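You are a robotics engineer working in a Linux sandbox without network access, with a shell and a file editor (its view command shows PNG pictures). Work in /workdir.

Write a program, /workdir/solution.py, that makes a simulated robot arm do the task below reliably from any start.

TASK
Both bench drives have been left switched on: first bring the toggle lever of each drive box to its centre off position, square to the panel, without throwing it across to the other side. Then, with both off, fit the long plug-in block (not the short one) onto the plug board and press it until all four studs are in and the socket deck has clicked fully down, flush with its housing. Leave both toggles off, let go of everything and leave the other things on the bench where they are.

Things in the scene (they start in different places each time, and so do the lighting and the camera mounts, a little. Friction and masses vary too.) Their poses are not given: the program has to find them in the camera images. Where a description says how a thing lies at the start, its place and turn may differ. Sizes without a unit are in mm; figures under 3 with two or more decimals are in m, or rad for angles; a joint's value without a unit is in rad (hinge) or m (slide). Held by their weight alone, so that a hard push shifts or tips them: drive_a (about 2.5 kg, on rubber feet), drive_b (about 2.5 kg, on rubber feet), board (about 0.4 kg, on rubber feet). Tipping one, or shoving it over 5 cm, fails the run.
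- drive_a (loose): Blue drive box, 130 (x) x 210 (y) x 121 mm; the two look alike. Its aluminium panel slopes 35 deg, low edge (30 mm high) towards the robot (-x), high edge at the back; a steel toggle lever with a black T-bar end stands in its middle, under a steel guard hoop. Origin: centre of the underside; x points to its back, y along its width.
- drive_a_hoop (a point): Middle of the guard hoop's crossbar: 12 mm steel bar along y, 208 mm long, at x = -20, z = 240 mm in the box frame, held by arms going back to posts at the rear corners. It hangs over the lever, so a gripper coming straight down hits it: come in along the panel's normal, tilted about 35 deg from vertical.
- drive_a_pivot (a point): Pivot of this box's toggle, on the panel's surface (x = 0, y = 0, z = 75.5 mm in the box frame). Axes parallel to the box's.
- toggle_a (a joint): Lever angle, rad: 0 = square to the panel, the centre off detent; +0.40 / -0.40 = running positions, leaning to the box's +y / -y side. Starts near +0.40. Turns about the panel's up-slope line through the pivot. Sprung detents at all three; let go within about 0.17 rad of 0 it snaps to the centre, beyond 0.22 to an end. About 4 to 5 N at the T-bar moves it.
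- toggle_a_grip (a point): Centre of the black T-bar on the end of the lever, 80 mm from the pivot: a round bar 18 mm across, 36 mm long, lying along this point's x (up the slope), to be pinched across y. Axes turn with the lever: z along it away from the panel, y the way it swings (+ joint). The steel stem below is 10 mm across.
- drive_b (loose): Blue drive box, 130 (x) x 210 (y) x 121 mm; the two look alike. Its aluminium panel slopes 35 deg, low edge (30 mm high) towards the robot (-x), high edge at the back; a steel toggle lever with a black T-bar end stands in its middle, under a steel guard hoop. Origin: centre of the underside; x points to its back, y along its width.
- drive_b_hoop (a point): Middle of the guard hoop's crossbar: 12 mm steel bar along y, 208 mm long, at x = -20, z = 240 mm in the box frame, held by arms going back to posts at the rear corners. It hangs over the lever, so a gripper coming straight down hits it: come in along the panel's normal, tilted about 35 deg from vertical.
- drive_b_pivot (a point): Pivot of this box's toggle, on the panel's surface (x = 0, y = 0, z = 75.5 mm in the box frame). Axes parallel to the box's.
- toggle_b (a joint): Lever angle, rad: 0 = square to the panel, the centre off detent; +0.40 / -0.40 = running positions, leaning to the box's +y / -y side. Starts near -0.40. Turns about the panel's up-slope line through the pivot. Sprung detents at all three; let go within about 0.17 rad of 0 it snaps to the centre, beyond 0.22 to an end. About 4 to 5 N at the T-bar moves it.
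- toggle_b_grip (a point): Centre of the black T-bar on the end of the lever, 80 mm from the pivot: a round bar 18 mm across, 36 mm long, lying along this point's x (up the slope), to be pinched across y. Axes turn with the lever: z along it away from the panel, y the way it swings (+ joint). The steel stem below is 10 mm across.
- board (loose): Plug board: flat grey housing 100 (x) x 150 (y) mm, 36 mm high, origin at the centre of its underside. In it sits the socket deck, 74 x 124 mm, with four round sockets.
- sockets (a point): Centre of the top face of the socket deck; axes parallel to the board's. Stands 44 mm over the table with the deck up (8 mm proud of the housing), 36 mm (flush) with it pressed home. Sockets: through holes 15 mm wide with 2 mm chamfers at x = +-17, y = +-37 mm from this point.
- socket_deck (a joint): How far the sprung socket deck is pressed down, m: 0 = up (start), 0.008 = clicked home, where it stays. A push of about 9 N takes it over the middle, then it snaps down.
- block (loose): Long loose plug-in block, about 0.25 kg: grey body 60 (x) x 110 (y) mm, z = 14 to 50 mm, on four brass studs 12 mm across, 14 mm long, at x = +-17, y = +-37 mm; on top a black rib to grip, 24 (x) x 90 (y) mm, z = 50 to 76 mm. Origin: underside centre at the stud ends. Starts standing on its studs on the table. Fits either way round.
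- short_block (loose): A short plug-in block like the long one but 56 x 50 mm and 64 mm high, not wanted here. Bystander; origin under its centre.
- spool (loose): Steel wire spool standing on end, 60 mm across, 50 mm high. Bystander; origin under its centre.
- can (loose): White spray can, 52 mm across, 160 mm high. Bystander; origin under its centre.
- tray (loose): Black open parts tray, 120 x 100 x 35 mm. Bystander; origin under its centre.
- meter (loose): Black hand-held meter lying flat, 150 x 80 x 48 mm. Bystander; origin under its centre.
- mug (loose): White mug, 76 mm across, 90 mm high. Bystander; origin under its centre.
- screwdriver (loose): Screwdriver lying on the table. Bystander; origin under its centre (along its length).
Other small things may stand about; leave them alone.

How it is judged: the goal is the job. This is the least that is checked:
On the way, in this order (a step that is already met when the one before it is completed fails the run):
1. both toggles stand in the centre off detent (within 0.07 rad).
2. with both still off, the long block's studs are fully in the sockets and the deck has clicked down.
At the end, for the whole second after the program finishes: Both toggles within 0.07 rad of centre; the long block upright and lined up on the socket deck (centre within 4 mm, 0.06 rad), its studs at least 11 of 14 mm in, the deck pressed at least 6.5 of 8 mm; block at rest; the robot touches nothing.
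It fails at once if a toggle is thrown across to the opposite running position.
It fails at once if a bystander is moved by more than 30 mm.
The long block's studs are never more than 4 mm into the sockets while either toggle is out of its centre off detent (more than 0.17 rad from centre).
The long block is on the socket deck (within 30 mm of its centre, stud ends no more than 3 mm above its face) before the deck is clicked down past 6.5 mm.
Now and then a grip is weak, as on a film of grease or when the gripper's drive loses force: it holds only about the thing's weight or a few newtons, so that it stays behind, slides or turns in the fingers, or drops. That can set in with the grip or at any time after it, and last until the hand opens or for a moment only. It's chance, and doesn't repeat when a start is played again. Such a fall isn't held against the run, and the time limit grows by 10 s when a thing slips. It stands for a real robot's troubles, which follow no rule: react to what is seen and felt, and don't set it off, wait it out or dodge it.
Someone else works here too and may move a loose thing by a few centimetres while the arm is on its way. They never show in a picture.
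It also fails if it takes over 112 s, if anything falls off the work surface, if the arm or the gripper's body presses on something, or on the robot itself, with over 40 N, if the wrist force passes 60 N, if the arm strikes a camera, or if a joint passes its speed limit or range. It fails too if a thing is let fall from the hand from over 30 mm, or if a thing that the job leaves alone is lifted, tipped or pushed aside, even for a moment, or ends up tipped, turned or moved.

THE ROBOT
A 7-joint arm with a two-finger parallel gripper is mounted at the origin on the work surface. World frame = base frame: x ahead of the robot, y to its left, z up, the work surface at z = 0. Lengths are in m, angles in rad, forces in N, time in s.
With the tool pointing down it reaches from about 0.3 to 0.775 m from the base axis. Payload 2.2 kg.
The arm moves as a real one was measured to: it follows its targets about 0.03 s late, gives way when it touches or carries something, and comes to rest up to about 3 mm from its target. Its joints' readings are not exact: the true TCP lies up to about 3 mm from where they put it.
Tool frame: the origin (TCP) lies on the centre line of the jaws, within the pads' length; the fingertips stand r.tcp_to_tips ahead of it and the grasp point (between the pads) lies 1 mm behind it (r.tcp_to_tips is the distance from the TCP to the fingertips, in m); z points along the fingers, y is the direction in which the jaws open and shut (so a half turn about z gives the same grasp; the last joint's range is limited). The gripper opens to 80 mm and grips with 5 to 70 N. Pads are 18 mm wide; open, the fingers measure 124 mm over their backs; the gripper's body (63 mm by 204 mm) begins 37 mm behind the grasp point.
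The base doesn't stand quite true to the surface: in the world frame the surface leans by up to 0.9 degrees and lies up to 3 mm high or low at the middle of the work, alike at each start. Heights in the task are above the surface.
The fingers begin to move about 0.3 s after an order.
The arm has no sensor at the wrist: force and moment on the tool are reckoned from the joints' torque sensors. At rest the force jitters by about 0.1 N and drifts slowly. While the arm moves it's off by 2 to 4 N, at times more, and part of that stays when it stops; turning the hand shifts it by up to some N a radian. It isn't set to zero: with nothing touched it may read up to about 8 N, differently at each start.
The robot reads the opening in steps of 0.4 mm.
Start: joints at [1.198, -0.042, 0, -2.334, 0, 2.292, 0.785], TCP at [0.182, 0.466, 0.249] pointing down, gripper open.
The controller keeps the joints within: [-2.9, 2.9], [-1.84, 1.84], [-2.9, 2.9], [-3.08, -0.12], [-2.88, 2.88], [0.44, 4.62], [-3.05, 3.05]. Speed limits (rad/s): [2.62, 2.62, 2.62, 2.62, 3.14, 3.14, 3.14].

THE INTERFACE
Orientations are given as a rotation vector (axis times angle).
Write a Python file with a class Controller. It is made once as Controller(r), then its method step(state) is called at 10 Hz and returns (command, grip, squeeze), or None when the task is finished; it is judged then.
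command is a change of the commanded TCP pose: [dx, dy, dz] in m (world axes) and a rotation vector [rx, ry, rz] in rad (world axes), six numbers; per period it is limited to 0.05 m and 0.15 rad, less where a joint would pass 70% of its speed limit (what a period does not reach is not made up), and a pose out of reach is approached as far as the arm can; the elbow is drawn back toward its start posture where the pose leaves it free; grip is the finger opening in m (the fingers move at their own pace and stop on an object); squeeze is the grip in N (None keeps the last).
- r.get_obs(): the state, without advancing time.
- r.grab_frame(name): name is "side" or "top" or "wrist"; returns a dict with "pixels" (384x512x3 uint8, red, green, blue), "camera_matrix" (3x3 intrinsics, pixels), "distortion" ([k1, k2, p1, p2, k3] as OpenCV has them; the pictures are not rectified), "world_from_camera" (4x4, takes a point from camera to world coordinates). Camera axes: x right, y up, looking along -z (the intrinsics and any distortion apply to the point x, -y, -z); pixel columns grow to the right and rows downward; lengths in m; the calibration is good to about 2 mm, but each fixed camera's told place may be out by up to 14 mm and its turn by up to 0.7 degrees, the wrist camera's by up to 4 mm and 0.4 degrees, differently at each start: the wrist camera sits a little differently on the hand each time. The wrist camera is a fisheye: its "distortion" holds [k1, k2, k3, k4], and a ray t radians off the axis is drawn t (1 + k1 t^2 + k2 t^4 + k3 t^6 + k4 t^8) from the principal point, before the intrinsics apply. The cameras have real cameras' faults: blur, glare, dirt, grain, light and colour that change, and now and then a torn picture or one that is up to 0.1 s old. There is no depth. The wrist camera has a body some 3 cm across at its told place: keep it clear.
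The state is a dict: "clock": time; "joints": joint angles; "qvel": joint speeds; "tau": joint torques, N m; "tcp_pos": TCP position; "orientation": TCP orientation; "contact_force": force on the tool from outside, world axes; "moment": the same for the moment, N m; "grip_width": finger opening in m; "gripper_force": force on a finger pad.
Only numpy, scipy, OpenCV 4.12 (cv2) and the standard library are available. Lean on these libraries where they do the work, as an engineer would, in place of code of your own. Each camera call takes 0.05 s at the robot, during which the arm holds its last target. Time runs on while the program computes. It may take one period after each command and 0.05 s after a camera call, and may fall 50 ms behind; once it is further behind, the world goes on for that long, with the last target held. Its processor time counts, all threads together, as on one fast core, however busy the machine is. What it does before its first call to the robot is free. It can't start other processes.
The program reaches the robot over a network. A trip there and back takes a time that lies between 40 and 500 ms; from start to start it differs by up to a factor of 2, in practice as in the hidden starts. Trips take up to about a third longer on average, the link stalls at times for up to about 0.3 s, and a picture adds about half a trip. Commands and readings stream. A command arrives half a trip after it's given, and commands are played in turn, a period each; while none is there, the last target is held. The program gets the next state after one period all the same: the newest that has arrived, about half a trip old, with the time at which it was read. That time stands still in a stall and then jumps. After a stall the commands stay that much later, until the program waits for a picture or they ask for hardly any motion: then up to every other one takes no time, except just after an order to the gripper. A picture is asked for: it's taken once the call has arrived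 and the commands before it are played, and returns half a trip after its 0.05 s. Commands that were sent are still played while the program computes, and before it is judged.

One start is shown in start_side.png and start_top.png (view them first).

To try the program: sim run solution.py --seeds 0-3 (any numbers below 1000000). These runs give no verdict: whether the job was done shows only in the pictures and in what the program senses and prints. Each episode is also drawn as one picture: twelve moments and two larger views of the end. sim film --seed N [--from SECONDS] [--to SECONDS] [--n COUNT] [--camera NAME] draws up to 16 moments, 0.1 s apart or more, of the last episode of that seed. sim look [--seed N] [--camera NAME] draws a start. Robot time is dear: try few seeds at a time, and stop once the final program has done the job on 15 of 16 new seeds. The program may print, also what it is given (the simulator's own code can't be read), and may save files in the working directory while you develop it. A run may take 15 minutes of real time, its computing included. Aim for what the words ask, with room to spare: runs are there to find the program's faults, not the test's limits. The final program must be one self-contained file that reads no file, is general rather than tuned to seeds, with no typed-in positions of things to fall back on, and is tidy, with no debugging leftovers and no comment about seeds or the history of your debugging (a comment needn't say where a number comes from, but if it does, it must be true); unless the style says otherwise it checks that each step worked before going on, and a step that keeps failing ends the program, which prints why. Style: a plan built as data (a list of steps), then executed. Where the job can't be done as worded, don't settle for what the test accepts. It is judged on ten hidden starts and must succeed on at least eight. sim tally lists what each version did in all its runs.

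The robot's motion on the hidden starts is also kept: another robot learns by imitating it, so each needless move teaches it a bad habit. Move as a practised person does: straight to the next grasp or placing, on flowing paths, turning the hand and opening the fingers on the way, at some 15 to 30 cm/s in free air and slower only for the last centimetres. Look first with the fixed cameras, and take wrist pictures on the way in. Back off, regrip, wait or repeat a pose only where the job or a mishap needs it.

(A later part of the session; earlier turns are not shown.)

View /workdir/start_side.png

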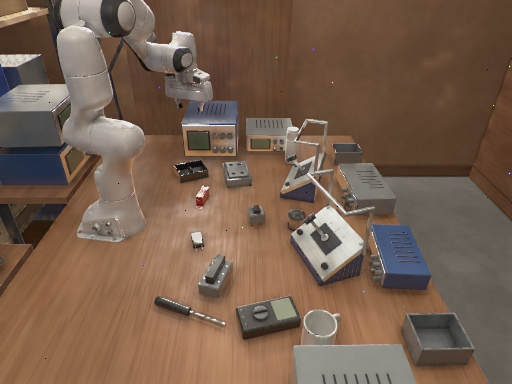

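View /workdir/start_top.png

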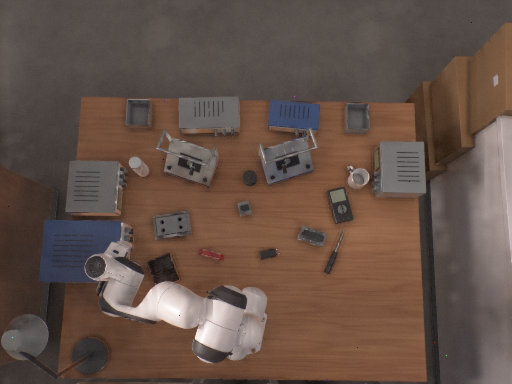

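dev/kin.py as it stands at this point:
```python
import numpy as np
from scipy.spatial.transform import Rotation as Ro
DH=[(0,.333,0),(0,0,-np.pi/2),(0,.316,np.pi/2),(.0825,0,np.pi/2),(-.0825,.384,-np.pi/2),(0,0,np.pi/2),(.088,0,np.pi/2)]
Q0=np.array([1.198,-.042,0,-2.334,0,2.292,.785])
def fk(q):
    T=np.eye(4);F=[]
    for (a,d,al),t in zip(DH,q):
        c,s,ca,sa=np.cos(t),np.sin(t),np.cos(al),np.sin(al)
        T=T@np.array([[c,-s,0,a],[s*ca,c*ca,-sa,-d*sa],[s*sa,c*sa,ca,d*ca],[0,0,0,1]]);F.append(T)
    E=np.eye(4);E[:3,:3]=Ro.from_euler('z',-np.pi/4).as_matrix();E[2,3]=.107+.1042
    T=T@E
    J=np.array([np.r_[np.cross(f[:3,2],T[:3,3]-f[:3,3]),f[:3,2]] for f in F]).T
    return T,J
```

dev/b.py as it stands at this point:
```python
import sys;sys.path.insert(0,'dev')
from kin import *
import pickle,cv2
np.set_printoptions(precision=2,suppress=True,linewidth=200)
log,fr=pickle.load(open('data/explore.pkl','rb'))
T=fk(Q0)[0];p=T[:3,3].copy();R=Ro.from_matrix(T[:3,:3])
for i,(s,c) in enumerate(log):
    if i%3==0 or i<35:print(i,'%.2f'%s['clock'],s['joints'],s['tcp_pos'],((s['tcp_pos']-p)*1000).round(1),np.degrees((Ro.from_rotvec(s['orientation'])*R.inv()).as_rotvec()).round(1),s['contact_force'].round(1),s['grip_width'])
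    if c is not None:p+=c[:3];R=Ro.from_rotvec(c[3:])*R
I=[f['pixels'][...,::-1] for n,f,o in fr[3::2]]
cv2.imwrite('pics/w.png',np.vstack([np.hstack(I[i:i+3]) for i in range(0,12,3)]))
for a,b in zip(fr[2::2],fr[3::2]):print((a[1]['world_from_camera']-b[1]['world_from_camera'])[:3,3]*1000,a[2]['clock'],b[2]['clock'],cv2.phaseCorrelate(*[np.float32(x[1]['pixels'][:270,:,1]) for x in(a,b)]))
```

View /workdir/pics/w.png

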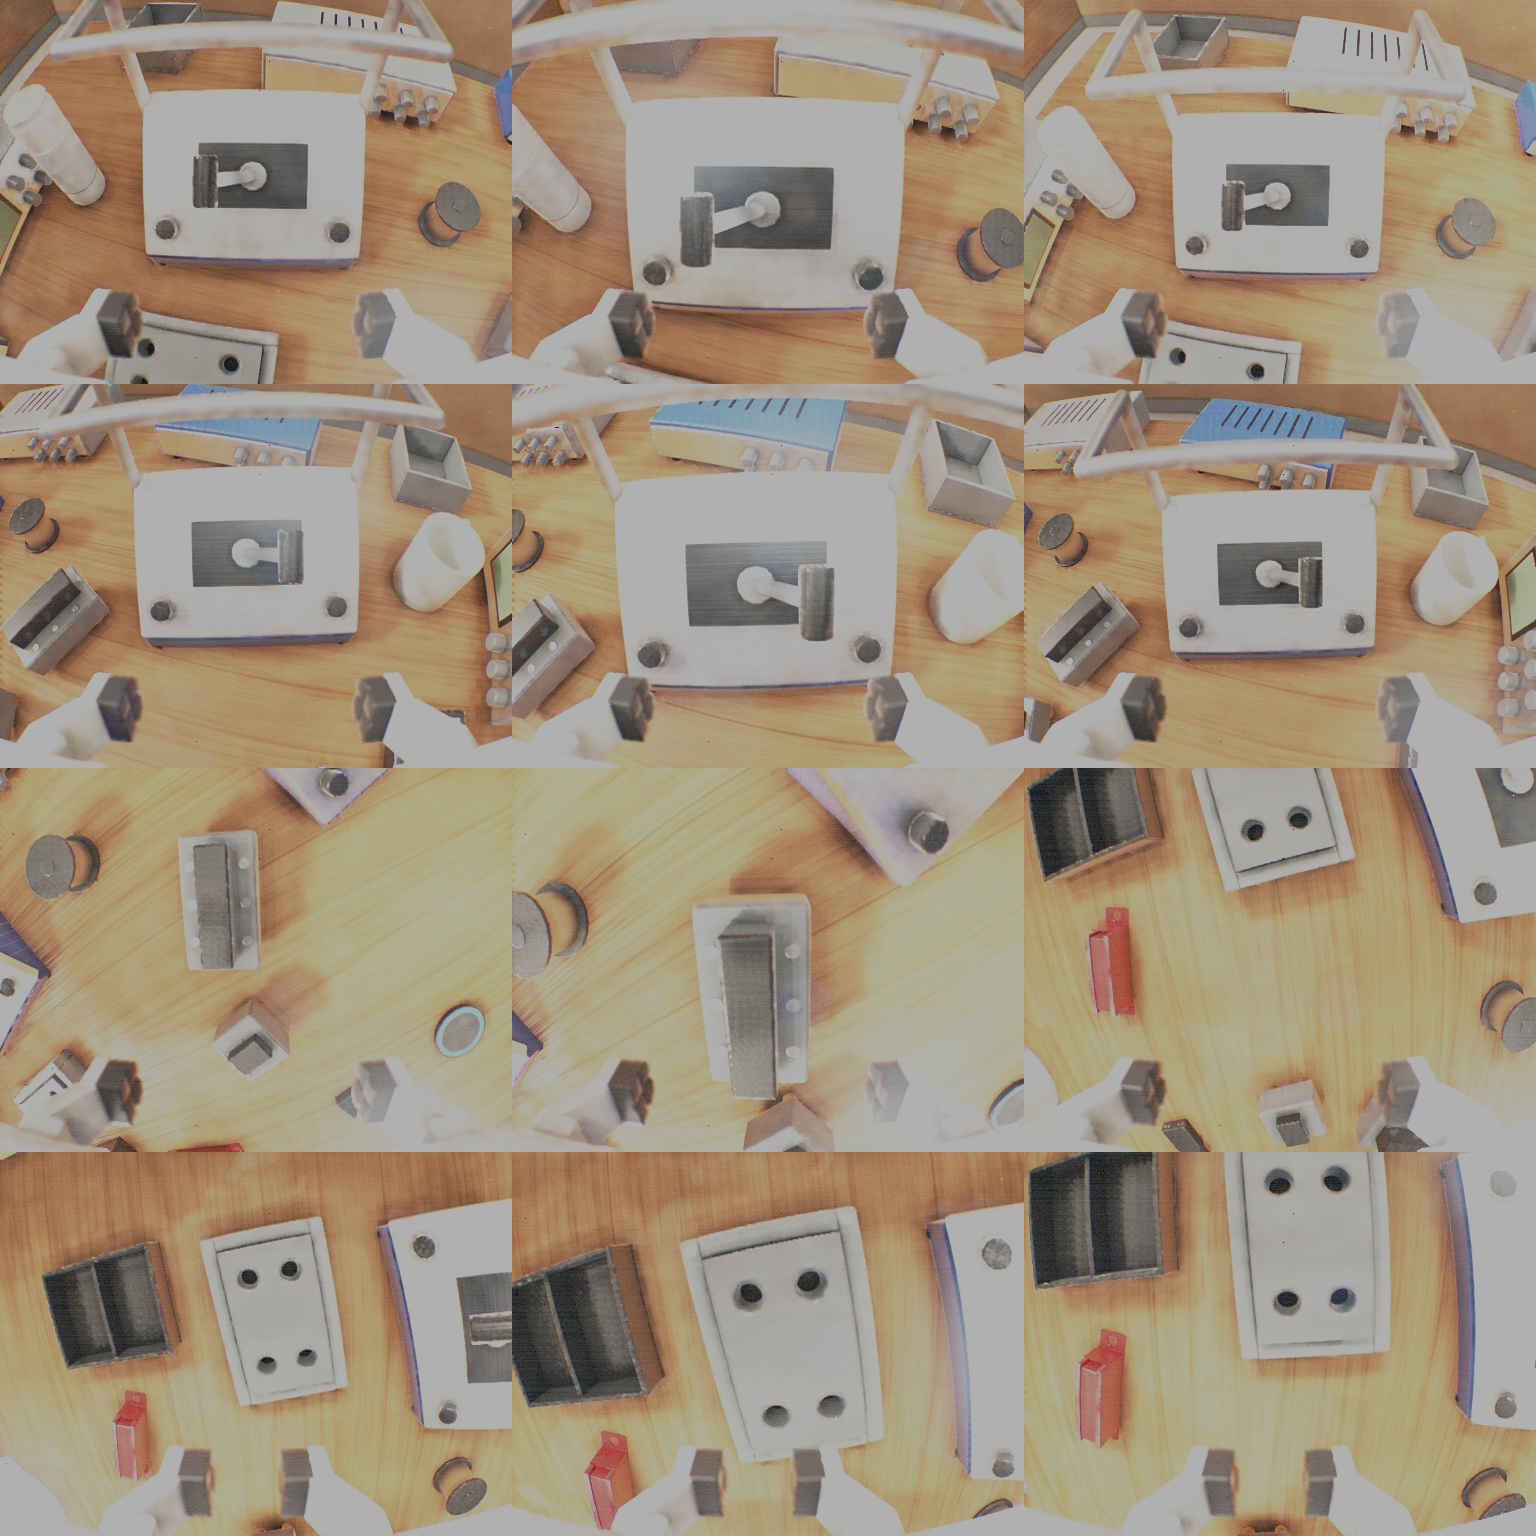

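```bash
cd /workdir; cat > dev/c.py <<'E'
import sys;sys.path.insert(0,'dev')
from kin import *
import pickle,cv2
np.set_printoptions(precision=2,suppress=True,linewidth=200)
log,fr=pickle.load(open('data/explore.pkl','rb'))
F=np.array([s['contact_force'] for s,c in log]);d=np.linalg.norm(np.diff(F,axis=0),axis=1);print(np.argsort(-d)[:5],np.sort(d)[-5:])
VL=np.array([2.62]*4+[3.14]*3)*.07
rest=[i for i in range(1,len(log)) if log[i][0]['clock']-log[i-1][0]['clock']>.45]
def sim(k,W):
    q=Q0.copy();E=[];L=[]
    for i,(s,c) in enumerate(log[:-1]):
        if i in rest:E.append(q-s['joints'])
        T,J=fk(q);p=T[:3,3]+c[:3];R=Ro.from_rotvec(c[3:]*min(1,.15/(1e-9+np.linalg.norm(c[3:])))).as_matrix()@T[:3,:3];q1=q.copy()
        for it in range(3):
            T,J=fk(q1);P=np.linalg.pinv(J)
            q1+=P@np.r_[p-T[:3,3],Ro.from_matrix(R@T[:3,:3].T).as_rotvec()]+(it==0)*k*(np.eye(7)-P@J)@(W*(Q0-q))
        m=(abs(q1-q)/VL).max();L.append(m);q=q+(q1-q)/max(1,m)
    return np.array(E),np.array(L)
for W in([1]*7,[0,0,1,0,0,0,0],[0,1,1,1,1,1,0],[0,0,1,0,1,0,0],[0,1,1,1,0,0,0]):
    for k in(.04,.06,.08,.1,.15):
        E,L=sim(k,np.array(W));print(W,k,np.sqrt((E**2).mean(0)),np.where(L>1)[0],L.max().round(2))
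E
python3 dev/c.py
cat > dev/d.py <<'E'
import pickle,cv2,numpy as np
from scipy.spatial.transform import Rotation as Ro
log,fr=pickle.load(open('data/explore.pkl','rb'))
I=[f['pixels'][...,::-1] for n,f,o in fr[3::2]]
z=lambda a:cv2.resize(cv2.convertScaleAbs(a,alpha=1.4),None,fx=3,fy=3,interpolation=cv2.INTER_CUBIC)
cv2.imwrite('pics/w.png',np.vstack([np.hstack([z(I[1][50:350,90:410]),z(I[4][50:350,90:410])]),np.hstack([z(I[7][50:350,90:410]),z(I[10][50:350,90:410])])]))
E
python3 dev/d.py
mkdir -p looks; (for s in $(seq 12 47); do for c in top side; do f=$(sim look --seed $s --camera $c | sed 's/picture: //'); mv $f looks/${c}_$s.png; done; done); ls looks | wc -l
```

View /workdir/pics/w.png

```text
[155 153 154  18  17] [ 3.49  3.73  5.73 12.34 17.3 ]
[1, 1, 1, 1, 1, 1, 1] 0.04 [0.34 0.05 0.35 0.02 0.12 0.12 0.11] [12] 1.14
[1, 1, 1, 1, 1, 1, 1] 0.06 [0.36 0.05 0.36 0.02 0.12 0.12 0.11] [12] 1.15
[1, 1, 1, 1, 1, 1, 1] 0.08 [0.36 0.05 0.37 0.02 0.12 0.12 0.11] [12] 1.16
[1, 1, 1, 1, 1, 1, 1] 0.1 [0.37 0.05 0.37 0.02 0.12 0.12 0.11] [12] 1.17
[1, 1, 1, 1, 1, 1, 1] 0.15 [0.37 0.05 0.38 0.02 0.12 0.12 0.11] [12] 1.2
[0, 0, 1, 0, 0, 0, 0] 0.04 [0.11 0.01 0.11 0.01 0.05 0.04 0.05] [ 12 145 146 147 148] 1.31
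[0, 0, 1, 0, 0, 0, 0] 0.06 [0.06 0.01 0.06 0.   0.02 0.02 0.02] [ 12 144 145 146 147 148] 1.43
[0, 0, 1, 0, 0, 0, 0] 0.08 [0.07 0.01 0.07 0.   0.03 0.01 0.03] [ 12 144 145 146 147 148 149] 1.47
[0, 0, 1, 0, 0, 0, 0] 0.1 [0.1  0.01 0.1  0.01 0.04 0.01 0.04] [ 12  13 144 145 146 147 148 149] 1.49
[0, 0, 1, 0, 0, 0, 0] 0.15 [0.15 0.02 0.17 0.01 0.06 0.02 0.06] [ 12  13 144 145 146 147 148] 1.48
[0, 1, 1, 1, 1, 1, 0] 0.04 [0.09 0.01 0.09 0.   0.03 0.02 0.02] [ 12 144 145 146 147 148 149] 1.46
[0, 1, 1, 1, 1, 1, 0] 0.06 [0.03 0.01 0.03 0.   0.02 0.01 0.03] [ 12 144 145 146 147 148 149] 1.52
[0, 1, 1, 1, 1, 1, 0] 0.08 [0.03 0.01 0.03 0.01 0.02 0.02 0.03] [ 12  13 144 145 146 147 148 149] 1.54
[0, 1, 1, 1, 1, 1, 0] 0.1 [0.06 0.01 0.06 0.01 0.03 0.02 0.03] [ 12  13 144 145 146 147 148 149] 1.55
[0, 1, 1, 1, 1, 1, 0] 0.15 [0.11 0.02 0.12 0.02 0.05 0.03 0.04] [ 12  13 144 145 146 147 148] 1.57
[0, 0, 1, 0, 1, 0, 0] 0.04 [0.21 0.03 0.24 0.02 0.11 0.1  0.12] [12] 1.24
[0, 0, 1, 0, 1, 0, 0] 0.06 [0.19 0.03 0.21 0.02 0.1  0.09 0.12] [12] 1.3
[0, 0, 1, 0, 1, 0, 0] 0.08 [0.2  0.02 0.22 0.02 0.09 0.09 0.12] [12 13] 1.36
[0, 0, 1, 0, 1, 0, 0] 0.1 [0.21 0.02 0.23 0.02 0.09 0.09 0.12] [12 13] 1.41
[0, 0, 1, 0, 1, 0, 0] 0.15 [0.24 0.02 0.26 0.03 0.1  0.09 0.13] [12 13] 1.54
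[0, 1, 1, 1, 0, 0, 0] 0.04 [0.09 0.01 0.09 0.01 0.04 0.03 0.03] [ 12 144 145 146 147 148] 1.37
[0, 1, 1, 1, 0, 0, 0] 0.06 [0.06 0.01 0.06 0.   0.02 0.01 0.02] [ 12 144 145 146 147 148 149] 1.46
[0, 1, 1, 1, 0, 0, 0] 0.08 [0.07 0.01 0.08 0.01 0.03 0.01 0.04] [ 12 144 145 146 147 148 149] 1.49
[0, 1, 1, 1, 0, 0, 0] 0.1 [0.1  0.01 0.11 0.01 0.04 0.01 0.05] [ 12  13 144 145 146 147 148 149] 1.5
[0, 1, 1, 1, 0, 0, 0] 0.15 [0.16 0.02 0.17 0.01 0.06 0.02 0.07] [ 12  13 144 145 146 147 148] 1.48
96
```

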